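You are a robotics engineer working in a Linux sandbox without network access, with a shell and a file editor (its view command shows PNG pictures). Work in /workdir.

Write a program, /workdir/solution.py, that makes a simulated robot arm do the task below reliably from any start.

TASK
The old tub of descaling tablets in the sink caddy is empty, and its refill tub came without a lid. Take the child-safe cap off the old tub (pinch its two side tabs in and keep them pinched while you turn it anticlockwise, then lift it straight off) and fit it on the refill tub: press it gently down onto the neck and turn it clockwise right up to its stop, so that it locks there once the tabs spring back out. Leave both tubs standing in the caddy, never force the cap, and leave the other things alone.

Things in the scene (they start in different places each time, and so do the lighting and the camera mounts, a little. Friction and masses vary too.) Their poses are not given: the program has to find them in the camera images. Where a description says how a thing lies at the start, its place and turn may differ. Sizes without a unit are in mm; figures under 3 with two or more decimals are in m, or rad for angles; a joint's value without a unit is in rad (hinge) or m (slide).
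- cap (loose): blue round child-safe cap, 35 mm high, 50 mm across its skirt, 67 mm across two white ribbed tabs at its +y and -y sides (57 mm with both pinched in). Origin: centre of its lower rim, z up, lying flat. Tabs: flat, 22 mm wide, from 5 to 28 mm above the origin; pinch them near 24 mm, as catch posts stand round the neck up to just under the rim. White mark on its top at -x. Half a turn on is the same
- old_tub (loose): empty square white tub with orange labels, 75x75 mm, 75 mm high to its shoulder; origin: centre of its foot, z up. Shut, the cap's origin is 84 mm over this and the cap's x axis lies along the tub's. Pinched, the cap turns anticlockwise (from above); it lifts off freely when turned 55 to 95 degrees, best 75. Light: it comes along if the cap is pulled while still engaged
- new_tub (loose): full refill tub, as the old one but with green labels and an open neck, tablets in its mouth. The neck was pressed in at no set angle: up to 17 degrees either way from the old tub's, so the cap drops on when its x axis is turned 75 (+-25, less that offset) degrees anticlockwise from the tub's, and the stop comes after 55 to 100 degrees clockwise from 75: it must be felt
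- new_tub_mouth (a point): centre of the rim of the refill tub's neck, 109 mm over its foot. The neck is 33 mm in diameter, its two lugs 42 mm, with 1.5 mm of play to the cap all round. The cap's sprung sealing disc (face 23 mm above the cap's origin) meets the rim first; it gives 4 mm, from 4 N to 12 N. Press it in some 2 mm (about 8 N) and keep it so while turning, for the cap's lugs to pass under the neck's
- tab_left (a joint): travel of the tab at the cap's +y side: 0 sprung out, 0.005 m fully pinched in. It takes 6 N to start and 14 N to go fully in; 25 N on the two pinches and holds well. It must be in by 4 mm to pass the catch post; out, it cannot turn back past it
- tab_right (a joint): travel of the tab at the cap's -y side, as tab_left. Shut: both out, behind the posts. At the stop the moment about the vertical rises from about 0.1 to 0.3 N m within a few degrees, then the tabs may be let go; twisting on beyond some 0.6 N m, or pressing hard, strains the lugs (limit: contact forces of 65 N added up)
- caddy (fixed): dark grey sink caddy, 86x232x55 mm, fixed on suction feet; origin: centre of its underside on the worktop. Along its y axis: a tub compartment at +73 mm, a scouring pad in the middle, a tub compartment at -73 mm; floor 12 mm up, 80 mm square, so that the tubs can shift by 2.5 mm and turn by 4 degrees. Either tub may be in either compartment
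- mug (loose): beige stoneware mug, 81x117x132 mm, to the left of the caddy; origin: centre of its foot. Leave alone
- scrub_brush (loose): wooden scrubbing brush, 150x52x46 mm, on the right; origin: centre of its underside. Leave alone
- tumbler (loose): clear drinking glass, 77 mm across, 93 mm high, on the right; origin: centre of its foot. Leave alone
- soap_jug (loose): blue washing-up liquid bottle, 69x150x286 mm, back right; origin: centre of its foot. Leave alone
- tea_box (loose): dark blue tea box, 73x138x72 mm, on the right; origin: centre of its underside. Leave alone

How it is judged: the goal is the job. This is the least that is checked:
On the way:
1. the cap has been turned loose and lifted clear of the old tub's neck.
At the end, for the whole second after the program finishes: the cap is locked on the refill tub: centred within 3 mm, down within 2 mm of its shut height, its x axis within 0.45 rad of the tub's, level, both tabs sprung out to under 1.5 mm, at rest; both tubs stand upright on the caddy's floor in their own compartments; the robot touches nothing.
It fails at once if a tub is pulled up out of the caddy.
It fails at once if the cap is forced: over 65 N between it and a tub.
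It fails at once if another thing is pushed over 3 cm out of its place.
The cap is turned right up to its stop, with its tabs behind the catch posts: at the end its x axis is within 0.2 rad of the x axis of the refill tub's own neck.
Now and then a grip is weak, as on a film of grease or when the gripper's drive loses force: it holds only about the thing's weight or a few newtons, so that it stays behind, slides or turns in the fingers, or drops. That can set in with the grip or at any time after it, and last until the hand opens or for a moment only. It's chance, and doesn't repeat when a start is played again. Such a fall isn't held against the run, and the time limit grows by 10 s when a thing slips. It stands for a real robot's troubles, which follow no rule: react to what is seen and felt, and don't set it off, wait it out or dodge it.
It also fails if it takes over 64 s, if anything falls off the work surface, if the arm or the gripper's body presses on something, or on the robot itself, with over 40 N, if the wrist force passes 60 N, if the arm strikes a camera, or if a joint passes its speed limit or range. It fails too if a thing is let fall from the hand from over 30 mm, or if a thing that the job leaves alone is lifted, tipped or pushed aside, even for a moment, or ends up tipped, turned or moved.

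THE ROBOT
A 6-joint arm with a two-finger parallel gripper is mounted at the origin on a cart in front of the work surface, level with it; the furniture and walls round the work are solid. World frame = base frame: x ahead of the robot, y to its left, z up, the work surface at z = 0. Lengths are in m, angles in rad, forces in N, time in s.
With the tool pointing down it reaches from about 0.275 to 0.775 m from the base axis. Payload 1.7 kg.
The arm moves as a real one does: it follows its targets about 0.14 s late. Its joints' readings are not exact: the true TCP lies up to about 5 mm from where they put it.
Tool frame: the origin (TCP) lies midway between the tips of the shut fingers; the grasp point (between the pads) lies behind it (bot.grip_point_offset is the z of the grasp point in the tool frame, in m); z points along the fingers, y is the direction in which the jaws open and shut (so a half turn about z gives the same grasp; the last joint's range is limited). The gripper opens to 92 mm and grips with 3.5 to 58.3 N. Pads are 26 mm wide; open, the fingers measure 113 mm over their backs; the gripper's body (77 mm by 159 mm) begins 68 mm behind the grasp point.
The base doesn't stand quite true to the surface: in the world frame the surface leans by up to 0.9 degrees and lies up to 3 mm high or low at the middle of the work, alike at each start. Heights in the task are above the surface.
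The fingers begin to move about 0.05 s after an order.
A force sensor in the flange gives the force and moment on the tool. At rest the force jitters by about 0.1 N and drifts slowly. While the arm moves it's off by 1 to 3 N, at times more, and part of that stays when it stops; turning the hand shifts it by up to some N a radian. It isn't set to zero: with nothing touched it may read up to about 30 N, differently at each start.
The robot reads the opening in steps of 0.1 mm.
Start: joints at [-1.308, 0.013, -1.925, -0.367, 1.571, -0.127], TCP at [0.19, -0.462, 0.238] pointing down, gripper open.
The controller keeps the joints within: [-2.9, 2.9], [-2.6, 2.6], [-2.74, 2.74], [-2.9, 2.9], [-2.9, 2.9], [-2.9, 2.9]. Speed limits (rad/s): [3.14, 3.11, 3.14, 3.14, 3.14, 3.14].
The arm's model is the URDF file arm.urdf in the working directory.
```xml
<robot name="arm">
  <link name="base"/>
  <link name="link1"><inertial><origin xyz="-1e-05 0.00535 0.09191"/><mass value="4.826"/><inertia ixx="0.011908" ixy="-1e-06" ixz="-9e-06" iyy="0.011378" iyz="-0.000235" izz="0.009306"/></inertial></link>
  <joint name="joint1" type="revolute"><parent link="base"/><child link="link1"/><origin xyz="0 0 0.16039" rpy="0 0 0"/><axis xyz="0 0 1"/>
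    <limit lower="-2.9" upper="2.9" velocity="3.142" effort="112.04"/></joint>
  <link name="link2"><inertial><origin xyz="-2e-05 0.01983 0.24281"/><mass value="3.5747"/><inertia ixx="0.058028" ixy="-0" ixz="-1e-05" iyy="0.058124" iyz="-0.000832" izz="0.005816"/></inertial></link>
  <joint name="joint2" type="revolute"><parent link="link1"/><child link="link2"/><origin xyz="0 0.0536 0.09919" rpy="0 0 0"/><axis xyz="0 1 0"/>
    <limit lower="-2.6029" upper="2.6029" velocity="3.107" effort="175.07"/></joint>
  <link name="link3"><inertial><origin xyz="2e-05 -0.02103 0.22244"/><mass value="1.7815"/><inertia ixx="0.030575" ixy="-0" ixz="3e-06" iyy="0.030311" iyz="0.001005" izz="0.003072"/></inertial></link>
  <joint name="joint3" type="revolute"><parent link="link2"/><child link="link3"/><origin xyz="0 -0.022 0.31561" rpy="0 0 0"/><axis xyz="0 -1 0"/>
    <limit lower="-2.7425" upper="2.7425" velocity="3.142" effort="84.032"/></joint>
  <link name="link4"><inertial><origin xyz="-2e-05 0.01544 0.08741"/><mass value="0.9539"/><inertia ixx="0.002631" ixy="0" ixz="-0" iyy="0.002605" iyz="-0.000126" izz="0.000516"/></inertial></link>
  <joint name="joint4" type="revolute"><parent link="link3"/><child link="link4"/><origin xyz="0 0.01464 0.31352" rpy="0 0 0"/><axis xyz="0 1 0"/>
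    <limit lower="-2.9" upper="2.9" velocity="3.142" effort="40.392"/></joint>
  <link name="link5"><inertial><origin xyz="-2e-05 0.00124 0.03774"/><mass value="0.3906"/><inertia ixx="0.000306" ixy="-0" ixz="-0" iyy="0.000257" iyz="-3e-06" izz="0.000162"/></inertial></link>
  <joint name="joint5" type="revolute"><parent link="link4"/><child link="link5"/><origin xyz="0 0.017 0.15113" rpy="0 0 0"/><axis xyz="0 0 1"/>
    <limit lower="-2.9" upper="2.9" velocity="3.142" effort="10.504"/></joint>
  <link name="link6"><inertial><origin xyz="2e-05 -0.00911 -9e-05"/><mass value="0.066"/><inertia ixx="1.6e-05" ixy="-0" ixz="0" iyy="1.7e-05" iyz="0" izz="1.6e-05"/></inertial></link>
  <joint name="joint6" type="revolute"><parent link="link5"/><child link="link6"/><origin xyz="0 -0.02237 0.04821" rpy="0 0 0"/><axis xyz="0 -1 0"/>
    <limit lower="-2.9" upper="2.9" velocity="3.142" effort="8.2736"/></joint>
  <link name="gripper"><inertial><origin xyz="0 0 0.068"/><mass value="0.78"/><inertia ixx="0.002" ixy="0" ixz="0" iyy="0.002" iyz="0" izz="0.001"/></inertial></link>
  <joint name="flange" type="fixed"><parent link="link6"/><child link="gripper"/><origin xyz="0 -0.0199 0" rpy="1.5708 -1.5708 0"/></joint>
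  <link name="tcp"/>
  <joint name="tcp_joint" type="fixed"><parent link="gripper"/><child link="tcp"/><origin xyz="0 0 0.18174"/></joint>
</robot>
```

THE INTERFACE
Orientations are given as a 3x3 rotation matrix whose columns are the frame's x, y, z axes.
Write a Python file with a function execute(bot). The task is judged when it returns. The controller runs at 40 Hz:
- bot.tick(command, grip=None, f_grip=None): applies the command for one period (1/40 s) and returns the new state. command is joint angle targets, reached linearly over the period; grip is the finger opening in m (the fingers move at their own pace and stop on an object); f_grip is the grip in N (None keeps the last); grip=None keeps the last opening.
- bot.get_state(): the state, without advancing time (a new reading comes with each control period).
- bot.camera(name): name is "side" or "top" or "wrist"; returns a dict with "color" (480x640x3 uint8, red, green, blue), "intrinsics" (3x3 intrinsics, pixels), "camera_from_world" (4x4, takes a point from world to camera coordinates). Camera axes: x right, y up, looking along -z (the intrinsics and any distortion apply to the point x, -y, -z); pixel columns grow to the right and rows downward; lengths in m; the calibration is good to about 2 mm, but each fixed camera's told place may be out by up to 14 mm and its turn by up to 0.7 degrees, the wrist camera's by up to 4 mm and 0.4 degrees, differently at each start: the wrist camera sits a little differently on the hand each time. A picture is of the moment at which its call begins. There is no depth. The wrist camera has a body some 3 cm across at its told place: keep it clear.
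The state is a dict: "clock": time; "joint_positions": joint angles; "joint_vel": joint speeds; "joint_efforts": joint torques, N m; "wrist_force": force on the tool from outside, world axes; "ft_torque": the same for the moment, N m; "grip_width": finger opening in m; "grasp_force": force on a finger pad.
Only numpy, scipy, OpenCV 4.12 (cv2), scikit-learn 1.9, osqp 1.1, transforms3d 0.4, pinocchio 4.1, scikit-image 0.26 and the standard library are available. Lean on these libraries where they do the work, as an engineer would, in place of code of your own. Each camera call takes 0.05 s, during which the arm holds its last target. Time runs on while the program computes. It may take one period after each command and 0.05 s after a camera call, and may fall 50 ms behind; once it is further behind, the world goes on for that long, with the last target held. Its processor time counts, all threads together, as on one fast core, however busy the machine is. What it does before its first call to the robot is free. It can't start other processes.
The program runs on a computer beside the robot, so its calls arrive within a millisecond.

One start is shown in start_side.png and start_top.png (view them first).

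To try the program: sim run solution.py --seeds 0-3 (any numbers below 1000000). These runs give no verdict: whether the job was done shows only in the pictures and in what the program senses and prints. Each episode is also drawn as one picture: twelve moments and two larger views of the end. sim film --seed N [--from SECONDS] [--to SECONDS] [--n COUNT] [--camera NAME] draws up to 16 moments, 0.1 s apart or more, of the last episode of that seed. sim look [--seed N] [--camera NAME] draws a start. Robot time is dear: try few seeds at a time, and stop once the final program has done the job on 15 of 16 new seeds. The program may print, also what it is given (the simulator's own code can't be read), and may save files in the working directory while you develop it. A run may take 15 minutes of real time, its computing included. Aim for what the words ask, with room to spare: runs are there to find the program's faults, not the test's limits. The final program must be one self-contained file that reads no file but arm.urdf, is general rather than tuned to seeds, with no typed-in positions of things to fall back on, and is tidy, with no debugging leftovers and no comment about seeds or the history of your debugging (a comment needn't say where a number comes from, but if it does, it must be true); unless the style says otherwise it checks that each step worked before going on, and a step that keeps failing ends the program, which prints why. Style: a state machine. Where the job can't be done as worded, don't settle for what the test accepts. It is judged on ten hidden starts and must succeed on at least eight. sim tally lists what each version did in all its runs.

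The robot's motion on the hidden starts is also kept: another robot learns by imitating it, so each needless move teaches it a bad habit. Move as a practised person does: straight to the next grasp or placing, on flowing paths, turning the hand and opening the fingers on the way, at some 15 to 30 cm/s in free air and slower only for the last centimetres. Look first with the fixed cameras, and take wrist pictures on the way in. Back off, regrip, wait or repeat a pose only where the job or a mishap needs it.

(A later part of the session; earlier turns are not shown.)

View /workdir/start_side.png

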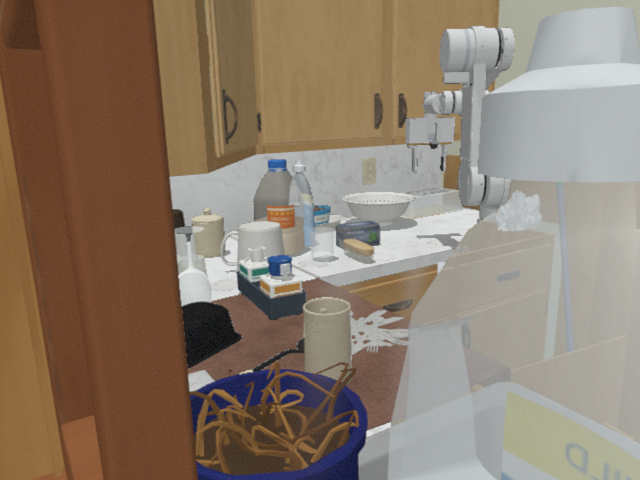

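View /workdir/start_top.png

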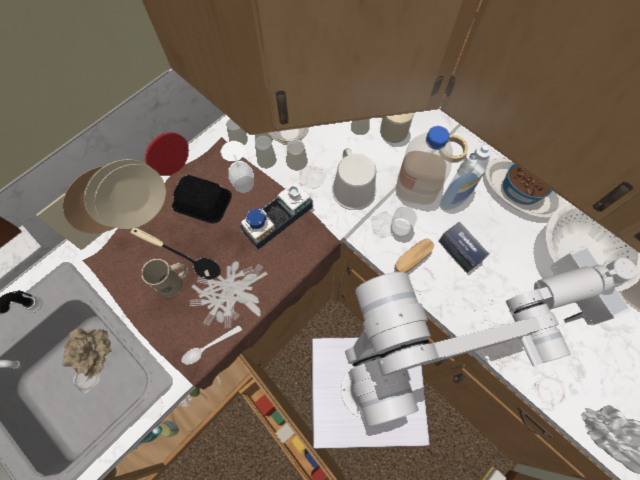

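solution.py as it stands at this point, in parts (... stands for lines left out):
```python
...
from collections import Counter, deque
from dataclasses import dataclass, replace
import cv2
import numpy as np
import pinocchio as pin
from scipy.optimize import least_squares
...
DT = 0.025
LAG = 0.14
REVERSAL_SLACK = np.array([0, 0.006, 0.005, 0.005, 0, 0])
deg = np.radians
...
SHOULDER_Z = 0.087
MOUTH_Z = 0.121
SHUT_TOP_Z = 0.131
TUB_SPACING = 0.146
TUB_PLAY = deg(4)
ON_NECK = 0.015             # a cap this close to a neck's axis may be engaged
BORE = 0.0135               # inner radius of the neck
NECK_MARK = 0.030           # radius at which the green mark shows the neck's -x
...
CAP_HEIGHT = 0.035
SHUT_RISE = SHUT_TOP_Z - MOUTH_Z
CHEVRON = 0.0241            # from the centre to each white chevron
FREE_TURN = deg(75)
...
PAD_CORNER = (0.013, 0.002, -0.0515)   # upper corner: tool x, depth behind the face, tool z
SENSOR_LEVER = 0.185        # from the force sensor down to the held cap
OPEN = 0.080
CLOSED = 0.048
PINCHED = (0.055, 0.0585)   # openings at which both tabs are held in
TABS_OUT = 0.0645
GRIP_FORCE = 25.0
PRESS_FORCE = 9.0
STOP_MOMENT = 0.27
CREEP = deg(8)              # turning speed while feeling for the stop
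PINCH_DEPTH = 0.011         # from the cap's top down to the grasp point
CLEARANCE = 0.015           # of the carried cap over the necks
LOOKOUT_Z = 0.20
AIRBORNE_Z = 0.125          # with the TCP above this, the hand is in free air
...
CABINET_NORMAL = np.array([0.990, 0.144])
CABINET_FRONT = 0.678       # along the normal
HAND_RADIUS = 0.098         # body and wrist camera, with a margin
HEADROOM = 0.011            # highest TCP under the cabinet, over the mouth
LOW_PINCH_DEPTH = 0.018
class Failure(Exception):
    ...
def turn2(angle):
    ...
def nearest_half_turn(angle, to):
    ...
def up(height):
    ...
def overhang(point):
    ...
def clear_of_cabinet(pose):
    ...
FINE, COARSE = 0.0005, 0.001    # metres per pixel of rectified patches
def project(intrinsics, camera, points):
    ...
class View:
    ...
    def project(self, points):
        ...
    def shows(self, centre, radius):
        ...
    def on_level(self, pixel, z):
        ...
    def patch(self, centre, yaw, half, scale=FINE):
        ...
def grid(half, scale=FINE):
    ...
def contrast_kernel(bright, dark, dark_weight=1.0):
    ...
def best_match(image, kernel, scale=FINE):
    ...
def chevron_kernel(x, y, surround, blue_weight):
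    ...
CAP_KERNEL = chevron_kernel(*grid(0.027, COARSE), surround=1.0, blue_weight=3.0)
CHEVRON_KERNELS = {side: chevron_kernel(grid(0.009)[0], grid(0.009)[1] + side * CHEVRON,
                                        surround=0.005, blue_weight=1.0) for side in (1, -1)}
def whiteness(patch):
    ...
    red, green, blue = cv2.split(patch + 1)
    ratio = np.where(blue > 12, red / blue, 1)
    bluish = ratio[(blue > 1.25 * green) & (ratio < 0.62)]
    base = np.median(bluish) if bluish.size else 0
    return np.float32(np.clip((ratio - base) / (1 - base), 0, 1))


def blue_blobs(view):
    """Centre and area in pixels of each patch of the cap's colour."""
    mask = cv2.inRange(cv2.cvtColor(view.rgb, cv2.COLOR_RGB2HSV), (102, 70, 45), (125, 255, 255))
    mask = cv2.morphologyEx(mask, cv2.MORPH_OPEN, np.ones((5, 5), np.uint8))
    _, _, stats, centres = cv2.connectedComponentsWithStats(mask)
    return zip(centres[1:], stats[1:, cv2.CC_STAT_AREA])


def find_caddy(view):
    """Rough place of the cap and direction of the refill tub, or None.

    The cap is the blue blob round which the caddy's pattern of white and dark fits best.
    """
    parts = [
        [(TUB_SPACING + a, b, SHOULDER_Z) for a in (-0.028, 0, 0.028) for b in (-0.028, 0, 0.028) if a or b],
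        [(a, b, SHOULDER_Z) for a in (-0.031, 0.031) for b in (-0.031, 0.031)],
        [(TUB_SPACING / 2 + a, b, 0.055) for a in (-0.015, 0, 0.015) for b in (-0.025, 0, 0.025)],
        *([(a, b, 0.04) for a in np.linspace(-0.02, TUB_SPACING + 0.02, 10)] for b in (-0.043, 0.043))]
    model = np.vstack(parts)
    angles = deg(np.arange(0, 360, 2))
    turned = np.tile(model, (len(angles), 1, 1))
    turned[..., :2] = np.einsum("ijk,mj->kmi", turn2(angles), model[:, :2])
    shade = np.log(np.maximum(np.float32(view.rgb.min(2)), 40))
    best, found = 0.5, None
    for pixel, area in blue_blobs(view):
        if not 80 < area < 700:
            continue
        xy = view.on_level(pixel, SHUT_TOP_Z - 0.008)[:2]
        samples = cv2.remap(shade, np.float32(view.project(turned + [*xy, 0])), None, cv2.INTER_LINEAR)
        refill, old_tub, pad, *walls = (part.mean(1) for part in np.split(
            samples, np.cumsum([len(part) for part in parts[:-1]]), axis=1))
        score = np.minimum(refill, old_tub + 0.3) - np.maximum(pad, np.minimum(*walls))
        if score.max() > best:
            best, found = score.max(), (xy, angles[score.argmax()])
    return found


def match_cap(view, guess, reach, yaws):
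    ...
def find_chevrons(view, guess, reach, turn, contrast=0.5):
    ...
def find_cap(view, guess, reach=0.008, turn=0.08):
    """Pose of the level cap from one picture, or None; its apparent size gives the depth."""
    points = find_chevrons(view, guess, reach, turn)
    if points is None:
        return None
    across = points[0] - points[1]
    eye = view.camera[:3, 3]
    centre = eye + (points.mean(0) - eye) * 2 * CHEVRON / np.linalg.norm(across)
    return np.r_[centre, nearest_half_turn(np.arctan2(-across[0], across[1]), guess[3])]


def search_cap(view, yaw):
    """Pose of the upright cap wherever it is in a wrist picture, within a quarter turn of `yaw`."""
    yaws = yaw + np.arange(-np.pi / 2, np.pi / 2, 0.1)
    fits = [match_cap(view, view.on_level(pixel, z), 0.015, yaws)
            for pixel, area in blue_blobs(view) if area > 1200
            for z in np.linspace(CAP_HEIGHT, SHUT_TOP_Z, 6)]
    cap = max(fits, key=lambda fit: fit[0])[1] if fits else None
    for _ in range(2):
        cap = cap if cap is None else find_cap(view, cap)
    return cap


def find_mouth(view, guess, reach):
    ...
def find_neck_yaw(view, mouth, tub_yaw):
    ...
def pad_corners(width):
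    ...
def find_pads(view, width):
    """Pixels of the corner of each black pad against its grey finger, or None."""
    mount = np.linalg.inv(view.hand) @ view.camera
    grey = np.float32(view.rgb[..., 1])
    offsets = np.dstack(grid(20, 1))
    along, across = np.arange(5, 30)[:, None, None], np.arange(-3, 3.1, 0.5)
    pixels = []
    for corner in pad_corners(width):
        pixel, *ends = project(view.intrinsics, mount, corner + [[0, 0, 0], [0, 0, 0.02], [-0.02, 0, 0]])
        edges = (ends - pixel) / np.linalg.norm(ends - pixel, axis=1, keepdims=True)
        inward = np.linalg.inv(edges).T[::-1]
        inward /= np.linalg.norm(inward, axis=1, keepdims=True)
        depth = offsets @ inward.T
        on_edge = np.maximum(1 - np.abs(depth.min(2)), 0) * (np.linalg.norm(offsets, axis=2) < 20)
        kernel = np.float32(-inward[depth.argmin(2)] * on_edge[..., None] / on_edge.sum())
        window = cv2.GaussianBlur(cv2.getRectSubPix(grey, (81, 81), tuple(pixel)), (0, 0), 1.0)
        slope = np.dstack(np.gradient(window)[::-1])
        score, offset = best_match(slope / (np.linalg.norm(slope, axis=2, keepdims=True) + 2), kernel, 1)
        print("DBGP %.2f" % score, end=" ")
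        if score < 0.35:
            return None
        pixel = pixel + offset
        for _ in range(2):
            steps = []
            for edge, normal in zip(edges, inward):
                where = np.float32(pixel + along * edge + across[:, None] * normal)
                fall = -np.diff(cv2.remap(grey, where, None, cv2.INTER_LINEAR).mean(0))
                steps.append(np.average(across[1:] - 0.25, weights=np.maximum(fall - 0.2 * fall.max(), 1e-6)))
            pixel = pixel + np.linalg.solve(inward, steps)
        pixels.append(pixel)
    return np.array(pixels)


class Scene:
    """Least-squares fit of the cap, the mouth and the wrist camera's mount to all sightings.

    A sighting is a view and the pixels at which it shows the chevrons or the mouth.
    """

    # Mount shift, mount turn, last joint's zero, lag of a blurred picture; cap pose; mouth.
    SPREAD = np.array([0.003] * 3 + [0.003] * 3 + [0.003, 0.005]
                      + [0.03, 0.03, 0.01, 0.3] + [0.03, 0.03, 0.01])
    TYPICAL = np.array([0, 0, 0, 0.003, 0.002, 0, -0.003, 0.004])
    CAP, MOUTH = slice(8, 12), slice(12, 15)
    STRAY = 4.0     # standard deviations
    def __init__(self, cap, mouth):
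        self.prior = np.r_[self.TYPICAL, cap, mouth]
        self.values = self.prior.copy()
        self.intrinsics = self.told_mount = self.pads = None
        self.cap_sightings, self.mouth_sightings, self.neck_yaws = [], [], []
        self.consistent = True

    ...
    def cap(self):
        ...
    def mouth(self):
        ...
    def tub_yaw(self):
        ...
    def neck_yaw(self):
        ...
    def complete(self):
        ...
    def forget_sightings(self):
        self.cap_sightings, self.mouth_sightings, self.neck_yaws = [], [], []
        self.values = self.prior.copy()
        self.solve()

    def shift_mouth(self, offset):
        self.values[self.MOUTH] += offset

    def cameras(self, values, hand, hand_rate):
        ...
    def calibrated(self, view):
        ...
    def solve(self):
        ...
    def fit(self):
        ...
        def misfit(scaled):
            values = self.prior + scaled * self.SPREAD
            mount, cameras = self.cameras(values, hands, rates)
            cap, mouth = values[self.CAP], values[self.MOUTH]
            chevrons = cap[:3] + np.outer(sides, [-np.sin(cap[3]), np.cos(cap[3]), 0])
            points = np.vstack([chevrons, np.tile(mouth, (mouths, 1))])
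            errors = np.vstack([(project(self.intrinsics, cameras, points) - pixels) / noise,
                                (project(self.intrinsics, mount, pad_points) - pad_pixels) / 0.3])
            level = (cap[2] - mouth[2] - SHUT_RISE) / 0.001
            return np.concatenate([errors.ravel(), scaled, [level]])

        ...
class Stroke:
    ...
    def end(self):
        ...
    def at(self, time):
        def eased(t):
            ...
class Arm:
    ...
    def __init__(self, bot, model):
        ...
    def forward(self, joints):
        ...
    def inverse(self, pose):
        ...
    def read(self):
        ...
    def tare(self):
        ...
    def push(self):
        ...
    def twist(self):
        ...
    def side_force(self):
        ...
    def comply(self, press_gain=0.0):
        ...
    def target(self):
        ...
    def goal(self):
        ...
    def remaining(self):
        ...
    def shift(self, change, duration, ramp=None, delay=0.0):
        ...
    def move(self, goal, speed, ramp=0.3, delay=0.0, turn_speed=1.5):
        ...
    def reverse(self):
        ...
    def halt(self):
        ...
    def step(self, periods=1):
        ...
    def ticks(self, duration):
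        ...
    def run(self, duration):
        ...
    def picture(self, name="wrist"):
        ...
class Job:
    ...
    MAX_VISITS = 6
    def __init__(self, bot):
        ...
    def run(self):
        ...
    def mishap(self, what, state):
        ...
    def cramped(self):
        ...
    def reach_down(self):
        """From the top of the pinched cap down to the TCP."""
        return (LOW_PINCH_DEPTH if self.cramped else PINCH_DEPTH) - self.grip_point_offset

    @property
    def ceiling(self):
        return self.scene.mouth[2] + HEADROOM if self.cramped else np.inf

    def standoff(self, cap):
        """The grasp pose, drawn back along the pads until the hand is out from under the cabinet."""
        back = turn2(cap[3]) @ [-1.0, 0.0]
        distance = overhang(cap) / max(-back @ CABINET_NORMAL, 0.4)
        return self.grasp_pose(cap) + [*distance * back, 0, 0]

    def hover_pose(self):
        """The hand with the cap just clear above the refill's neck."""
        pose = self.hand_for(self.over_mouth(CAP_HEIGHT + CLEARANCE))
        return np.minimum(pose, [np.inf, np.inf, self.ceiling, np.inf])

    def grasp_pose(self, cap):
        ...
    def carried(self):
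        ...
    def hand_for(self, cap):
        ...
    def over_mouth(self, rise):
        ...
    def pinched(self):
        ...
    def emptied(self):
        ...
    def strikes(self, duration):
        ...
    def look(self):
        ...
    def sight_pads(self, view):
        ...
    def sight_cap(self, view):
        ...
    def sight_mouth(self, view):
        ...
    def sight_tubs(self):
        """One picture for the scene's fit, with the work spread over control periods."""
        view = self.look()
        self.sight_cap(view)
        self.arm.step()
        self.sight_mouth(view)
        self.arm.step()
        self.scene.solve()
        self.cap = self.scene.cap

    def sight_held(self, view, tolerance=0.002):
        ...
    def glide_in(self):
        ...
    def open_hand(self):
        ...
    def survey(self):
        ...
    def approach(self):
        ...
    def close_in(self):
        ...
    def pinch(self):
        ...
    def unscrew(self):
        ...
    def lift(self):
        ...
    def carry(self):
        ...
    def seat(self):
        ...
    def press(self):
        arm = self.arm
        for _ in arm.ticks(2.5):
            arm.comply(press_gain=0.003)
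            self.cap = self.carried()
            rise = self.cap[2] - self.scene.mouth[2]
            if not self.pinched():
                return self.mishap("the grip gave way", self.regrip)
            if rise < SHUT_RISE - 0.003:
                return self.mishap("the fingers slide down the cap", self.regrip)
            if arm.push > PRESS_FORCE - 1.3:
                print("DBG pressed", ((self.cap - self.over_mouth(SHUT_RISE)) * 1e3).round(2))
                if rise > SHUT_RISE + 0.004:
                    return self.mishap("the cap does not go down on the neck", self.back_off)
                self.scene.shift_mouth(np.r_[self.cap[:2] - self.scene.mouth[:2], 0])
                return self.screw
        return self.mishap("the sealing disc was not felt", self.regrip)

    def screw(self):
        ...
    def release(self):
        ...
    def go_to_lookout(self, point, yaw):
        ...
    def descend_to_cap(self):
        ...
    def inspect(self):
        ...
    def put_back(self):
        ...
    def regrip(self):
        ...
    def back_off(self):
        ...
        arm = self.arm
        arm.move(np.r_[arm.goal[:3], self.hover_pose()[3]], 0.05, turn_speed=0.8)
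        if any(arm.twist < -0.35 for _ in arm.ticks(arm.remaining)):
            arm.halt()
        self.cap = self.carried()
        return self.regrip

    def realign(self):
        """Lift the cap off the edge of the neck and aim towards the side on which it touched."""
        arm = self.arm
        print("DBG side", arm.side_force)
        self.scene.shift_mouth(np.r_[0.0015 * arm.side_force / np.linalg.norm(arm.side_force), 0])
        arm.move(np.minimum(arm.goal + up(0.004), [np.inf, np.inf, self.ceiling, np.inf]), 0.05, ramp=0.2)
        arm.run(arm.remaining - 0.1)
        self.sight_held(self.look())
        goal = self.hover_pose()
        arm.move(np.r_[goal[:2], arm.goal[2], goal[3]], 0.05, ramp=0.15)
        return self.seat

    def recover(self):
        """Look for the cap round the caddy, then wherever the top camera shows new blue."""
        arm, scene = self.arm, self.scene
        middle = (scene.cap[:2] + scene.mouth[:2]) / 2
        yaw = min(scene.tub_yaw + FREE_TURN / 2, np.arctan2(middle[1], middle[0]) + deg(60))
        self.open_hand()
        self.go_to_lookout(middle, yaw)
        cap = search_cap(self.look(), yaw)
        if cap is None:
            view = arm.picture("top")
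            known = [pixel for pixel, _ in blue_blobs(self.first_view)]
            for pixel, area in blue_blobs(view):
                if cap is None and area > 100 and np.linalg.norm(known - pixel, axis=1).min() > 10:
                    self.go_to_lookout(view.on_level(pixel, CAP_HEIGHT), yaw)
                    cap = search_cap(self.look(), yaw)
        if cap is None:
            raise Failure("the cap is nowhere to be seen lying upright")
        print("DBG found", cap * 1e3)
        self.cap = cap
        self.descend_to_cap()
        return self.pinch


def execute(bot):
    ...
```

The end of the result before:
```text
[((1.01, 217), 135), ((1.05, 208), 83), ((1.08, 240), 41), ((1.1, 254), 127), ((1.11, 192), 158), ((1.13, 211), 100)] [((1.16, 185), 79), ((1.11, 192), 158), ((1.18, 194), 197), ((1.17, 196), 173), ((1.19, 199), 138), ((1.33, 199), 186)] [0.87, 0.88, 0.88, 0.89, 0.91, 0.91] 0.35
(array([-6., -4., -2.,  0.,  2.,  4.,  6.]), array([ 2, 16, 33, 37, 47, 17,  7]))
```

```bash
cd /workdir; python - <<'E'
import re
s=open('solution.py').read()
def rep(a,b):
    global s
    assert s.count(a)==1,(s.count(a),a);s=s.replace(a,b)
def between(a,b,new):
    global s
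    i=s.index(a);j=s.index(b,i);s=s[:i]+new+s[j:]
rep("best, found = 0.5, None","best, found = 0.7, None")
rep("def blue_blobs(view):","def blue_blobs(view, saturation=70):")
rep("    mask = cv2.inRange(cv2.cvtColor(view.rgb, cv2.COLOR_RGB2HSV), (102, 70, 45), (125, 255, 255))","    hsv = cv2.cvtColor(view.rgb, cv2.COLOR_RGB2HSV)\n    mask = cv2.inRange(hsv, (102, saturation, 45), (125, 255, 255))")
rep("in blue_blobs(view) if area > 1200","in blue_blobs(view, saturation=120) if area > 1200")
rep('''    points = find_chevrons(view, guess, reach, turn)
    if points is None:
        return None
    across''','''    for height in (0.0, -0.008, 0.008, -0.016):
        points = find_chevrons(view, guess + up(height), reach, turn)
        if points is not None:
            break
    else:
        return None
    across''')
rep('''            level = (cap[2] - mouth[2] - SHUT_RISE) / 0.001
            return np.concatenate([errors.ravel(), scaled, [level]])
''','''            beside = cap[:3] + [*turn2(cap[3]) @ self.towards_refill, -SHUT_RISE]
            return np.concatenate([errors.ravel(), scaled, (mouth - beside) / (0.01, 0.01, 0.001)])
''')
rep('''        self.values = self.prior.copy()
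        self.intrinsics''','''        self.values = self.prior.copy()
        self.towards_refill = turn2(-cap[3]) @ np.subtract(mouth[:2], cap[:2])
        self.intrinsics''')
rep("[0.03, 0.03, 0.01, 0.3] + [0.03, 0.03, 0.01])","[0.03, 0.03, 0.01, 0.3] + [0.05, 0.05, 0.01])")
rep('''        self.sight_cap(view)
        self.arm.step()
''','''        self.sight_cap(view)
        self.arm.step()
''')
between("    def realign(self)","    def recover(self)",'''    def realign(self):
        """Lift the cap off the edge of the neck and aim towards the side on which it touched."""
        arm = self.arm
        side = arm.side_force / np.linalg.norm(arm.side_force)
        arm.move(self.below_ceiling(arm.goal + up(0.004)), 0.05, ramp=0.2)
        arm.run(arm.remaining - 0.1)
        if self.sight_held(self.look()):
            self.scene.shift_mouth(0.0015 * side)
        goal = self.hover_pose()
        arm.move(np.r_[goal[:2], arm.goal[2], goal[3]], 0.05, ramp=0.15)
        return self.seat

''')
rep('''        pose = self.hand_for(self.over_mouth(CAP_HEIGHT + CLEARANCE))
        return np.minimum(pose, [np.inf, np.inf, self.ceiling, np.inf])
''','''        return self.below_ceiling(self.hand_for(self.over_mouth(CAP_HEIGHT + CLEARANCE)))
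''')
rep('''    def standoff(self''','''    def below_ceiling(self, pose):
        return pose - up(max(pose[2] - self.ceiling, 0.0))

    def standoff(self''')
rep("self.values[self.MOUTH] += offset","self.values[self.MOUTH][:2] += offset")
rep("shift_mouth(np.r_[self.cap[:2] - self.scene.mouth[:2], 0])","shift_mouth(self.cap[:2] - self.scene.mouth[:2])")
open('dev/dbg_solution.py','w').write(s)
s=re.sub(r'^ *print\(["\'](DBG|%.2f).*\n','',s,flags=re.M)
open('solution.py','w').write(s)
E
cat -n solution.py
```

```text
     1	"""Move the child-safe cap from the old tub to the refill tub.
     2	
     3	The top camera finds the caddy. Wrist pictures taken on the way in are fitted
     4	together for the cap, the refill's neck and the wrist camera's own mounting.
     5	The sealing disc and the stop are then felt with the force sensor.
     6	
     7	    SURVEY > APPROACH > PINCH > UNSCREW > LIFT > CARRY > SEAT > SCREW > RELEASE
     8	
     9	A slip leads back to PINCH by way of REGRIP, a lost cap by way of RECOVER, and a
    10	cap that lands beside the neck back to SEAT by way of REALIGN.
    11	
    12	A pose is (x, y, z, yaw), with the tool pointing straight down.
    13	"""
    14	from collections import Counter, deque
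    15	from dataclasses import dataclass, replace
    16	
    17	import cv2
    18	import numpy as np
    19	import pinocchio as pin
    20	from scipy.optimize import least_squares
    21	
    22	cv2.setNumThreads(1)
    23	
    24	DT = 0.025
    25	LAG = 0.14
    26	REVERSAL_SLACK = np.array([0, 0.006, 0.005, 0.005, 0, 0])
    27	deg = np.radians
    28	
    29	# Heights above the work surface, and distances within the caddy.
    30	SHOULDER_Z = 0.087
    31	MOUTH_Z = 0.121
    32	SHUT_TOP_Z = 0.131
    33	TUB_SPACING = 0.146
    34	TUB_PLAY = deg(4)
    35	ON_NECK = 0.015             # a cap this close to a neck's axis may be engaged
    36	BORE = 0.0135               # inner radius of the neck
    37	NECK_MARK = 0.030           # radius at which the green mark shows the neck's -x
    38	
    39	# The cap is located by its top face.
    40	CAP_HEIGHT = 0.035
    41	SHUT_RISE = SHUT_TOP_Z - MOUTH_Z
    42	CHEVRON = 0.0241            # from the centre to each white chevron
    43	FREE_TURN = deg(75)
    44	
    45	# The hand.
    46	PAD_CORNER = (0.013, 0.002, -0.0515)   # upper corner: tool x, depth behind the face, tool z
    47	SENSOR_LEVER = 0.185        # from the force sensor down to the held cap
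    48	OPEN = 0.080
    49	CLOSED = 0.048
    50	PINCHED = (0.055, 0.0585)   # openings at which both tabs are held in
    51	TABS_OUT = 0.0645
    52	GRIP_FORCE = 25.0
    53	PRESS_FORCE = 9.0
    54	STOP_MOMENT = 0.27
    55	CREEP = deg(8)              # turning speed while feeling for the stop
    56	PINCH_DEPTH = 0.011         # from the cap's top down to the grasp point
    57	CLEARANCE = 0.015           # of the carried cap over the necks
    58	LOOKOUT_Z = 0.20
    59	AIRBORNE_Z = 0.125          # with the TCP above this, the hand is in free air
    60	
    61	# The wall cabinet overhangs the back of the worktop. Within the hand's radius of
    62	# its front the TCP stays low: the cap is pinched deeper and carried closer.
    63	CABINET_NORMAL = np.array([0.990, 0.144])
    64	CABINET_FRONT = 0.678       # along the normal
    65	HAND_RADIUS = 0.098         # body and wrist camera, with a margin
    66	HEADROOM = 0.011            # highest TCP under the cabinet, over the mouth
    67	LOW_PINCH_DEPTH = 0.018
    68	
    69	
    70	class Failure(Exception):
    71	    """The job cannot go on."""
    72	
    73	
    74	def turn2(angle):
    75	    c, s = np.cos(angle), np.sin(angle)
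    76	    return np.array([[c, -s], [s, c]])
    77	
    78	
    79	def nearest_half_turn(angle, to):
    80	    return to + (angle - to + np.pi / 2) % np.pi - np.pi / 2
    81	
    82	
    83	def up(height):
    84	    return np.array([0.0, 0.0, height, 0.0])
    85	
    86	
    87	def overhang(point):
    88	    """How far the hand reaches in under the wall cabinet when the TCP is at `point`."""
    89	    return max(point[:2] @ CABINET_NORMAL + HAND_RADIUS - CABINET_FRONT, 0.0)
    90	
    91	
    92	def clear_of_cabinet(pose):
    93	    return pose - [*overhang(pose) * CABINET_NORMAL, 0, 0]
    94	
    95	
    96	# ------------------------------------------------------------------ pictures
    97	
    98	FINE, COARSE = 0.0005, 0.001    # metres per pixel of rectified patches
    99	
   100	
   101	def project(intrinsics, camera, points):
   102	    """Pixels of points seen by one camera pose, or by one pose per point."""
   103	    c = np.einsum("...i,...ij->...j", points - camera[..., :3, 3], camera[..., :3, :3])
   104	    return intrinsics[:2, 2] + c[..., :2] / c[..., 2:] * (-intrinsics[0, 0], intrinsics[1, 1])
   105	
   106	
   107	@dataclass
   108	class View:
   109	    rgb: np.ndarray
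   110	    intrinsics: np.ndarray
   111	    camera: np.ndarray
   112	    hand: np.ndarray
   113	    hand_rate: np.ndarray       # time derivative of `hand`
   114	
   115	    def project(self, points):
   116	        return project(self.intrinsics, self.camera, np.asarray(points))
   117	
   118	    def shows(self, centre, radius):
   119	        """Whether the level disc lies within the picture."""
   120	        rim = centre[:3] + radius * np.array([[1, 0, 0], [0, 1, 0], [-1, 0, 0], [0, -1, 0]])
   121	        pixels = self.project(rim)
   122	        return ((pixels > 2) & (pixels < np.array(self.rgb.shape[1::-1]) - 3)).all()
   123	
   124	    def on_level(self, pixel, z):
   125	        x, y, _ = np.linalg.solve(self.intrinsics, [*pixel, 1.0])
   126	        ray = self.camera[:3, :3] @ [x, -y, -1.0]
   127	        return self.camera[:3, 3] + ray * (z - self.camera[2, 3]) / ray[2]
   128	
   129	    def patch(self, centre, yaw, half, scale=FINE):
   130	        """The level square round `centre` as if seen from straight above."""
   131	        n = round(half / scale)
   132	        square = np.array([[-1, -1], [1, -1], [1, 1], [-1, 1]])
   133	        corners = np.c_[centre[:2] + n * scale * square @ turn2(yaw).T, np.full(4, centre[2])]
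   134	        warp = cv2.getPerspectiveTransform(np.float32(n * (square + 1)),
   135	                                           np.float32(self.project(corners)))
   136	        return np.float32(cv2.warpPerspective(self.rgb, warp, (2 * n + 1, 2 * n + 1),
   137	                                              flags=cv2.INTER_LINEAR | cv2.WARP_INVERSE_MAP))
   138	
   139	
   140	def grid(half, scale=FINE):
   141	    n = round(half / scale)
   142	    return np.meshgrid(*[np.arange(-n, n + 1) * scale] * 2)
   143	
   144	
   145	def contrast_kernel(bright, dark, dark_weight=1.0):
   146	    return np.float32(bright / bright.sum() - dark_weight * dark / dark.sum())
   147	
   148	
   149	def best_match(image, kernel, scale=FINE):
   150	    """Score and sub-pixel offset from the image's centre of the kernel's best fit."""
   151	    score = cv2.matchTemplate(image, kernel, cv2.TM_CCORR)
   152	    _, best, _, (i, j) = cv2.minMaxLoc(score)
   153	    at = np.array([i, j], float)
   154	    if 0 < i < score.shape[1] - 1 and 0 < j < score.shape[0] - 1:
   155	        before, after = score[[j, j - 1], [i - 1, i]], score[[j, j + 1], [i + 1, i]]
   156	        at += 0.5 * (after - before) / (2 * best - before - after + 1e-9)
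   157	    return best, (at - (np.array(score.shape[::-1]) - 1) / 2) * scale
   158	
   159	
   160	def chevron_kernel(x, y, surround, blue_weight):
   161	    """White chevrons against the blue of the cap's top; x, y are in the cap's frame."""
   162	    stroke = np.array([0.006, 0.005])
   163	    p = np.dstack([np.abs(x), np.abs(y) - (CHEVRON - stroke[1] / 2)])
   164	    along = np.clip(p @ stroke / (stroke @ stroke), 0, 1)
   165	    distance = np.linalg.norm(p - along[..., None] * stroke, axis=2)
   166	    top = np.hypot(x, y) < 0.0265
   167	    bar = (np.abs(y) < 0.003) & (np.abs(x) > 0.018)
   168	    white = np.exp(-0.5 * (distance / 0.0008) ** 2) * top
   169	    blue = np.clip((distance - 0.0013) / 0.001, 0, 1) * (distance < surround) * top * ~bar
   170	    return contrast_kernel(white, blue, blue_weight)
   171	
   172	
   173	CAP_KERNEL = chevron_kernel(*grid(0.027, COARSE), surround=1.0, blue_weight=3.0)
   174	CHEVRON_KERNELS = {side: chevron_kernel(grid(0.009)[0], grid(0.009)[1] + side * CHEVRON,
   175	                                        surround=0.005, blue_weight=1.0) for side in (1, -1)}
   176	
   177	
   178	def whiteness(patch):
   179	    """0 on the cap's blue and 1 on its marks, in light, in shadow and in glare."""
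   180	    red, green, blue = cv2.split(patch + 1)
   181	    ratio = np.where(blue > 12, red / blue, 1)
   182	    bluish = ratio[(blue > 1.25 * green) & (ratio < 0.62)]
   183	    base = np.median(bluish) if bluish.size else 0
   184	    return np.float32(np.clip((ratio - base) / (1 - base), 0, 1))
   185	
   186	
   187	def blue_blobs(view, saturation=70):
   188	    """Centre and area in pixels of each patch of the cap's colour."""
   189	    hsv = cv2.cvtColor(view.rgb, cv2.COLOR_RGB2HSV)
   190	    mask = cv2.inRange(hsv, (102, saturation, 45), (125, 255, 255))
   191	    mask = cv2.morphologyEx(mask, cv2.MORPH_OPEN, np.ones((5, 5), np.uint8))
   192	    _, _, stats, centres = cv2.connectedComponentsWithStats(mask)
   193	    return zip(centres[1:], stats[1:, cv2.CC_STAT_AREA])
   194	
   195	
   196	def find_caddy(view):
   197	    """Rough place of the cap and direction of the refill tub, or None.
   198	
   199	    The cap is the blue blob round which the caddy's pattern of white and dark fits best.
   200	    """
   201	    parts = [
   202	        [(TUB_SPACING + a, b, SHOULDER_Z) for a in (-0.028, 0, 0.028) for b in (-0.028, 0, 0.028) if a or b],
   203	        [(a, b, SHOULDER_Z) for a in (-0.031, 0.031) for b in (-0.031, 0.031)],
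   204	        [(TUB_SPACING / 2 + a, b, 0.055) for a in (-0.015, 0, 0.015) for b in (-0.025, 0, 0.025)],
   205	        *([(a, b, 0.04) for a in np.linspace(-0.02, TUB_SPACING + 0.02, 10)] for b in (-0.043, 0.043))]
   206	    model = np.vstack(parts)
   207	    angles = deg(np.arange(0, 360, 2))
   208	    turned = np.tile(model, (len(angles), 1, 1))
   209	    turned[..., :2] = np.einsum("ijk,mj->kmi", turn2(angles), model[:, :2])
   210	    shade = np.log(np.maximum(np.float32(view.rgb.min(2)), 40))
   211	    best, found = 0.7, None
   212	    for pixel, area in blue_blobs(view):
   213	        if not 80 < area < 700:
   214	            continue
   215	        xy = view.on_level(pixel, SHUT_TOP_Z - 0.008)[:2]
   216	        samples = cv2.remap(shade, np.float32(view.project(turned + [*xy, 0])), None, cv2.INTER_LINEAR)
   217	        refill, old_tub, pad, *walls = (part.mean(1) for part in np.split(
   218	            samples, np.cumsum([len(part) for part in parts[:-1]]), axis=1))
   219	        score = np.minimum(refill, old_tub + 0.3) - np.maximum(pad, np.minimum(*walls))
   220	        if score.max() > best:
   221	            best, found = score.max(), (xy, angles[score.argmax()])
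   222	    return found
   223	
   224	
   225	def match_cap(view, guess, reach, yaws):
   226	    """Score and pose of the best fit of the cap's top at the guess's height."""
   227	    fits = []
   228	    for yaw in yaws:
   229	        patch = view.patch(guess, yaw, 0.027 + reach, COARSE)
   230	        score, offset = best_match(whiteness(patch), CAP_KERNEL, COARSE)
   231	        fits.append((score, np.r_[guess[:2] + turn2(yaw) @ offset, guess[2], yaw]))
   232	    return max(fits, key=lambda fit: fit[0])
   233	
   234	
   235	def find_chevrons(view, guess, reach, turn, contrast=0.5):
   236	    """The two chevrons, cast on the level of the guessed cap pose, or None."""
   237	    score, cap = match_cap(view, guess, reach, guess[3] + np.arange(-turn, turn + 0.01, 0.08))
   238	    if score < contrast - 0.25 or not view.shows(cap, 0.028):
   239	        return None
   240	    points = []
   241	    for side, kernel in CHEVRON_KERNELS.items():
   242	        point = np.r_[cap[:2] + turn2(cap[3]) @ [0, side * CHEVRON], cap[2]]
   243	        score, offset = best_match(whiteness(view.patch(point, cap[3], 0.0125)), kernel)
   244	        if score < contrast:
   245	            return None
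   246	        points.append(point + [*turn2(cap[3]) @ offset, 0])
   247	    return np.array(points)
   248	
   249	
   250	def find_cap(view, guess, reach=0.008, turn=0.08):
   251	    """Pose of the level cap from one picture, or None; its apparent size gives the depth."""
   252	    for height in (0.0, -0.008, 0.008, -0.016):
   253	        points = find_chevrons(view, guess + up(height), reach, turn)
   254	        if points is not None:
   255	            break
   256	    else:
   257	        return None
   258	    across = points[0] - points[1]
   259	    eye = view.camera[:3, 3]
   260	    centre = eye + (points.mean(0) - eye) * 2 * CHEVRON / np.linalg.norm(across)
   261	    return np.r_[centre, nearest_half_turn(np.arctan2(-across[0], across[1]), guess[3])]
   262	
   263	
   264	def search_cap(view, yaw):
   265	    """Pose of the upright cap wherever it is in a wrist picture, within a quarter turn of `yaw`."""
   266	    yaws = yaw + np.arange(-np.pi / 2, np.pi / 2, 0.1)
   267	    fits = [match_cap(view, view.on_level(pixel, z), 0.015, yaws)
   268	            for pixel, area in blue_blobs(view, saturation=120) if area > 1200
   269	            for z in np.linspace(CAP_HEIGHT, SHUT_TOP_Z, 6)]
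   270	    cap = max(fits, key=lambda fit: fit[0])[1] if fits else None
   271	    for _ in range(2):
   272	        cap = cap if cap is None else find_cap(view, cap)
   273	    return cap
   274	
   275	
   276	def find_mouth(view, guess, reach):
   277	    """Centre of the bore's edge, cast on the level of the guess, or None."""
   278	    x, y = grid(0.017)
   279	    radius = np.hypot(x, y)
   280	    tablets = 0.011 * (view.camera[:2, 3] - guess[:2]) / (view.camera[2, 3] - guess[2])
   281	    inner_wall = (radius < BORE - 0.0005) & (np.hypot(x - tablets[0], y - tablets[1]) > 0.012)
   282	    rim = (radius > BORE + 0.0004) & (radius < 0.0162)
   283	    red = np.ascontiguousarray(view.patch(guess, 0.0, 0.019 + reach)[..., 0])
   284	    score, centre = best_match(np.log(np.maximum(red, 50)), contrast_kernel(rim, inner_wall))
   285	    if score < 0.1 or not view.shows(guess + [*centre, 0], BORE + 0.003):
   286	        return None
   287	
   288	    angles = np.linspace(0, 2 * np.pi, 60, endpoint=False)
   289	    spokes = np.c_[np.cos(angles), np.sin(angles)]
   290	    radii = BORE + np.arange(-10, 11) * 0.00025
   291	    where = (centre + spokes[:, None] * radii[:, None]) / FINE + (len(red) - 1) / 2
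   292	    profile = cv2.remap(red, np.float32(where), None, cv2.INTER_LINEAR)
   293	    rise = profile[:, 4:] - profile[:, :-4]
   294	    at, steepest = rise.argmax(1), rise.max(1)
   295	    clear = (steepest > 0.06 * profile.max(1)) & (at > 2) & (at < 14)
   296	    if clear.sum() < 22:
   297	        return None
   298	    weight = np.maximum(rise - 0.6 * steepest[:, None], 0) * (np.abs(np.arange(17) - at[:, None]) <= 3)
   299	    edge = spokes[clear] * (weight[clear] @ radii[2:-2] / weight[clear].sum(1))[:, None]
   300	    fit = least_squares(lambda c: 1e3 * np.r_[np.linalg.norm(edge - c[:2], axis=1) - c[2], c[2] - BORE],
   301	                        [0, 0, BORE], loss="cauchy", f_scale=0.25, x_scale=1e-3, max_nfev=6)
< truncated lines 302-786 >
...m.shift(goal - arm.goal, 1.6, 0.65, delay=arm.remaining - 0.9)
   787	        self.sight_pads(self.look())
   788	        arm.opening = OPEN
   789	        if not scene.pads:
   790	            return self.mishap("the wrist camera does not show the finger pads", self.approach)
   791	        arm.step()
   792	        scene.solve()
   793	        for early in (0.8, 0.5, 0.25, 0.0):
   794	            arm.run(arrival - early - arm.time)
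   795	            self.sight_tubs()
   796	            arm.shift(self.standoff(self.cap) - arm.goal, max(early - 0.15, 0.35))
   797	        if not scene.cap_sightings or not scene.consistent:
   798	            return self.mishap("the wrist camera does not show the cap clearly", self.inspect)
   799	        return self.close_in
   800	
   801	    def close_in(self):
   802	        """The slow end of the approach, which gives the sharpest pictures of the mouth."""
   803	        arm, scene = self.arm, self.scene
   804	        self.glide_in()
   805	        arm.tare()
   806	        for correct in (True, False):
   807	            if self.strikes(0.1):
   808	                return self.mishap("the fingers struck something", self.inspect)
   809	            self.sight_tubs()
   810	            if correct:
   811	                arm.shift(self.grasp_pose(self.cap) - arm.goal, max(arm.remaining, 0.3))
   812	        if not scene.complete:
   813	            return self.mishap("the cap and the mouth were not both seen well", self.inspect)
   814	        return self.pinch
   815	
   816	    def pinch(self):
   817	        """Finish the way to the resting cap and close on its tabs."""
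   818	        arm, scene = self.arm, self.scene
   819	        if self.strikes(arm.remaining + 0.05):
   820	            return self.mishap("the fingers struck something", self.recover)
   821	        arm.tare()
   822	        arm.opening = CLOSED
   823	        firm = any(self.pinched() and arm.state["grasp_force"] > 0.8 * GRIP_FORCE for _ in arm.ticks(0.6))
   824	        if not firm:
   825	            return self.mishap("the tabs did not go in", self.regrip)
   826	        self.held = up(self.reach_down)
   827	        if not self.sight_held(self.look(), tolerance=0.003):
   828	            return self.mishap("the cap sits badly in the fingers", self.regrip)
   829	
   830	        if np.linalg.norm(self.cap[:2] - scene.cap[:2]) < ON_NECK:
   831	            return self.unscrew
   832	        off = self.cap - self.over_mouth(SHUT_RISE)
   833	        if np.linalg.norm(off[:2]) < 0.0045 and off[2] < 0.0045:
   834	            return self.press
   835	        if np.linalg.norm(off[:2]) < ON_NECK and abs(off[3]) > deg(15):
   836	            return self.mishap("the cap is caught askew on the refill's neck", self.back_off)
   837	        return self.lift
   838	
   839	    def unscrew(self):
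   840	        arm = self.arm
   841	        loose = self.scene.tub_yaw + FREE_TURN + TUB_PLAY
   842	        if abs(loose - self.carried()[3]) > deg(8):
   843	            arm.move(np.r_[arm.goal[:3], loose - self.held[3]], 0.05, ramp=0.35, turn_speed=1.3)
   844	            for _ in arm.ticks(arm.remaining - 0.1):
   845	                if not self.pinched() or arm.twist < -0.35:
   846	                    self.cap = self.carried()
   847	                    return self.mishap("the cap does not turn freely", self.regrip)
   848	        steady = self.sight_held(self.look())
   849	        self.cap = self.carried()
   850	        if not steady or abs(loose - self.cap[3]) > deg(15):
   851	            return self.mishap("the cap did not turn with the hand", self.regrip)
   852	        self.cap[3] = loose
   853	        return self.lift
   854	
   855	    def lift(self):
   856	        arm = self.arm
   857	        rise = self.hover_pose()[2] - arm.goal[2]
   858	        arm.shift(up(rise), 0.4 + rise / 0.085, 0.4)
   859	        arm.reverse()
   860	        for _ in arm.ticks(arm.remaining - (0.15 if self.cramped else 0.3)):
   861	            if not self.pinched():
   862	                return self.mishap("the grip gave way", self.put_back)
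   863	            if arm.push < -8:
   864	                return self.mishap("the cap is still caught", self.put_back)
   865	        if not self.sight_held(self.look()):
   866	            return self.mishap("the cap slid in the fingers", self.put_back)
   867	        return self.carry
   868	
   869	    def carry(self):
   870	        arm = self.arm
   871	        arm.move(self.hover_pose(), 0.2 if self.cramped else 0.25, ramp=0.45)
   872	        for _ in arm.ticks(arm.remaining - 0.55):
   873	            if self.emptied():
   874	                return self.mishap("the cap fell", self.recover)
   875	        view = self.look()
   876	        self.sight_held(view)
   877	        arm.step()
   878	        self.sight_mouth(view)
   879	        arm.step()
   880	        self.scene.solve()
   881	        arm.shift(self.hover_pose() - arm.goal, 0.35)
   882	        return self.seat
   883	
   884	    def seat(self):
   885	        """Lower the cap over the neck until the sealing disc meets the rim."""
   886	        arm = self.arm
   887	        gap = (arm.goal - self.hand_for(self.over_mouth(CAP_HEIGHT)))[2]
   888	        arm.move(self.hand_for(self.over_mouth(SHUT_RISE + 0.001)), 0.045, ramp=0.35,
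   889	                 delay=max(arm.remaining - gap / 0.045, 0))
   890	        for _ in arm.ticks(arm.remaining):
   891	            if self.emptied():
   892	                return self.mishap("the cap fell", self.recover)
   893	            rise = self.carried()[2] - self.scene.mouth[2]
   894	            if rise > CAP_HEIGHT + 0.003:
   895	                arm.tare()
   896	            elif arm.push > 5:
   897	                if rise > SHUT_RISE + 0.005:
   898	                    return self.mishap("the cap landed on the edge of the neck", self.realign)
   899	                arm.halt()
   900	                break
   901	            else:
   902	                arm.comply()
   903	        return self.press
   904	
   905	    def press(self):
   906	        arm = self.arm
   907	        for _ in arm.ticks(2.5):
   908	            arm.comply(press_gain=0.003)
   909	            self.cap = self.carried()
   910	            rise = self.cap[2] - self.scene.mouth[2]
   911	            if not self.pinched():
   912	                return self.mishap("the grip gave way", self.regrip)
   913	            if rise < SHUT_RISE - 0.003:
   914	                return self.mishap("the fingers slide down the cap", self.regrip)
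   915	            if arm.push > PRESS_FORCE - 1.3:
   916	                if rise > SHUT_RISE + 0.004:
   917	                    return self.mishap("the cap does not go down on the neck", self.back_off)
   918	                self.scene.shift_mouth(self.cap[:2] - self.scene.mouth[:2])
   919	                return self.screw
   920	        return self.mishap("the sealing disc was not felt", self.regrip)
   921	
   922	    def screw(self):
   923	        """Turn briskly to just short of where the stop may be, then creep until it is felt."""
   924	        arm, scene = self.arm, self.scene
   925	        doubt = deg(4) if scene.neck_yaws else deg(22)
   926	        first, last = scene.neck_yaw + doubt, scene.neck_yaw - doubt - 2 * TUB_PLAY - deg(5)
   927	        yaw = self.carried()[3]
   928	        if yaw > first:
   929	            duration = (yaw - first) / 1.2 + 0.4
   930	            arm.shift([0, 0, 0, min(first - yaw + CREEP * duration, 0)], duration, 0.4)
   931	        arm.shift([0, 0, 0, -10 * CREEP], 10.1, 0.1)
   932	        for _ in arm.ticks(10):
   933	            arm.comply(press_gain=0.001)
   934	            self.cap = self.carried()
   935	            if not self.pinched():
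   936	                return self.mishap("the grip gave way", self.regrip)
   937	            if self.cap[2] - scene.mouth[2] < SHUT_RISE - 0.004:
   938	                return self.mishap("the fingers slide down the cap", self.regrip)
   939	            if arm.twist > STOP_MOMENT or self.cap[3] < last:
   940	                break
   941	        felt = arm.twist > STOP_MOMENT
   942	        arm.halt()
   943	        if not felt:
   944	            return self.mishap("the stop was not felt", self.regrip)
   945	        if self.cap[3] > first + deg(3):
   946	            return self.mishap("the cap jams before its stop", self.back_off)
   947	        return self.release
   948	
   949	    def release(self):
   950	        """Open slowly enough to feel the tabs follow the fingers out, and leave."""
   951	        arm, scene = self.arm, self.scene
   952	        followed = arm.width
   953	        for opening in np.arange(arm.width, OPEN - 0.008, 0.0012):
   954	            arm.opening = opening
   955	            arm.step()
   956	            if arm.state["grasp_force"] > 2:
   957	                followed = arm.width
   958	        if followed < TABS_OUT:
   959	            return self.mishap("the tabs do not spring out", self.regrip)
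   960	        self.open_hand()
   961	        arm.shift([*turn2(arm.goal[3]) @ [-0.025, 0], 0.015, 0] if overhang(self.cap) else up(0.04), 0.7)
   962	        arm.run(0.5)
   963	        cap = find_cap(self.look(), self.cap)
   964	        arm.run(arm.remaining + LAG)
   965	        if cap is None:
   966	            return self.mishap("the cap is not seen on the refill tub", self.recover)
   967	        if abs(cap[2] - scene.mouth[2] - SHUT_RISE) > 0.003 or cap[3] - self.cap[3] > deg(8):
   968	            return self.mishap("the cap did not stay shut", self.regrip)
   969	        print("the cap is locked on the refill tub")
   970	        return None
   971	
   972	    # States after a mishap
   973	
   974	    def go_to_lookout(self, point, yaw):
   975	        """Rise and turn the wrist camera on `point`, without meeting the cabinet."""
   976	        arm = self.arm
   977	        if overhang(arm.goal) and arm.goal[2] < self.ceiling + 0.005:
   978	            arm.move(np.r_[arm.goal[:2], self.ceiling, arm.goal[3]], 0.1)
   979	            arm.move(clear_of_cabinet(arm.goal), 0.15, delay=max(arm.remaining - 0.15, 0))
   980	        arm.move(np.r_[arm.goal[:2], LOOKOUT_Z, arm.goal[3]], 0.2, delay=max(arm.remaining - 0.15, 0))
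   981	        goal = clear_of_cabinet(np.r_[point[:2] - turn2(yaw) @ [0.04, 0], LOOKOUT_Z, yaw])
   982	        arm.move(goal, 0.25, delay=max(arm.remaining - 0.35, 0))
   983	        arm.run(arm.remaining + LAG)
   984	
   985	    def descend_to_cap(self):
   986	        arm = self.arm
   987	        goal = self.standoff(self.cap)
   988	        arm.move(np.r_[goal[:2], arm.goal[2], goal[3]], 0.2)
   989	        arm.move(goal, 0.12, ramp=0.5, delay=max(arm.remaining - 0.4, 0))
   990	        self.glide_in()
   991	        arm.tare()
   992	
   993	    def inspect(self):
   994	        """Look at both tubs from two places above the caddy, then go down to the cap."""
   995	        scene = self.scene
   996	        for point in (scene.mouth, scene.cap):
   997	            self.go_to_lookout(point, scene.cap[3])
   998	            self.sight_tubs()
   999	        if not scene.complete:
  1000	            scene.forget_sightings()
  1001	            return self.mishap("the cap and the mouth are not both seen", self.inspect)
  1002	        self.descend_to_cap()
  1003	        return self.pinch
  1004	
  1005	    def put_back(self):
  1006	        """Lower a badly held cap to where it was picked up."""
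  1007	        arm = self.arm
  1008	        if not self.emptied():
  1009	            arm.move(self.grasp_pose(self.cap) + up(0.002), 0.05)
  1010	            arm.tare()
  1011	            for _ in arm.ticks(arm.remaining):
  1012	                if arm.push > 6:
  1013	                    arm.halt()
  1014	                    break
  1015	        return self.regrip
  1016	
  1017	    def regrip(self):
  1018	        """Let go of the resting cap, see where it is and set the fingers at its tabs again."""
  1019	        arm = self.arm
  1020	        self.open_hand()
  1021	        arm.run(0.25)       # a loose cap hops on its sealing disc
  1022	        cap = find_cap(self.look(), self.cap, reach=0.012, turn=0.4)
  1023	        if cap is None:
  1024	            return self.mishap("the cap is not under the hand", self.recover)
  1025	        arm.tare()
  1026	        self.cap = cap
  1027	        if np.abs((self.grasp_pose(cap) - arm.goal) / (0.001, 0.001, 0.002, deg(2))).max() > 1:
  1028	            arm.move(self.grasp_pose(cap), 0.08, ramp=0.25)
  1029	        return self.pinch
  1030	
  1031	    def back_off(self):
  1032	        """Turn a jammed cap back to where it is free, to let it settle on the neck."""
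  1033	        arm = self.arm
  1034	        arm.move(np.r_[arm.goal[:3], self.hover_pose()[3]], 0.05, turn_speed=0.8)
  1035	        if any(arm.twist < -0.35 for _ in arm.ticks(arm.remaining)):
  1036	            arm.halt()
  1037	        self.cap = self.carried()
  1038	        return self.regrip
  1039	
  1040	    def realign(self):
  1041	        """Lift the cap off the edge of the neck and aim towards the side on which it touched."""
  1042	        arm = self.arm
  1043	        side = arm.side_force / np.linalg.norm(arm.side_force)
  1044	        arm.move(self.below_ceiling(arm.goal + up(0.004)), 0.05, ramp=0.2)
  1045	        arm.run(arm.remaining - 0.1)
  1046	        if self.sight_held(self.look()):
  1047	            self.scene.shift_mouth(0.0015 * side)
  1048	        goal = self.hover_pose()
  1049	        arm.move(np.r_[goal[:2], arm.goal[2], goal[3]], 0.05, ramp=0.15)
  1050	        return self.seat
  1051	
  1052	    def recover(self):
  1053	        """Look for the cap round the caddy, then wherever the top camera shows new blue."""
  1054	        arm, scene = self.arm, self.scene
  1055	        middle = (scene.cap[:2] + scene.mouth[:2]) / 2
  1056	        yaw = min(scene.tub_yaw + FREE_TURN / 2, np.arctan2(middle[1], middle[0]) + deg(60))
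  1057	        self.open_hand()
  1058	        self.go_to_lookout(middle, yaw)
  1059	        cap = search_cap(self.look(), yaw)
  1060	        if cap is None:
  1061	            view = arm.picture("top")
  1062	            known = [pixel for pixel, _ in blue_blobs(self.first_view)]
  1063	            for pixel, area in blue_blobs(view):
  1064	                if cap is None and area > 100 and np.linalg.norm(known - pixel, axis=1).min() > 10:
  1065	                    self.go_to_lookout(view.on_level(pixel, CAP_HEIGHT), yaw)
  1066	                    cap = search_cap(self.look(), yaw)
  1067	        if cap is None:
  1068	            raise Failure("the cap is nowhere to be seen lying upright")
  1069	        self.cap = cap
  1070	        self.descend_to_cap()
  1071	        return self.pinch
  1072	
  1073	
  1074	def execute(bot):
  1075	    try:
  1076	        Job(bot).run()
  1077	    except Failure as failure:
  1078	        print(f"stopped: {failure}")
```

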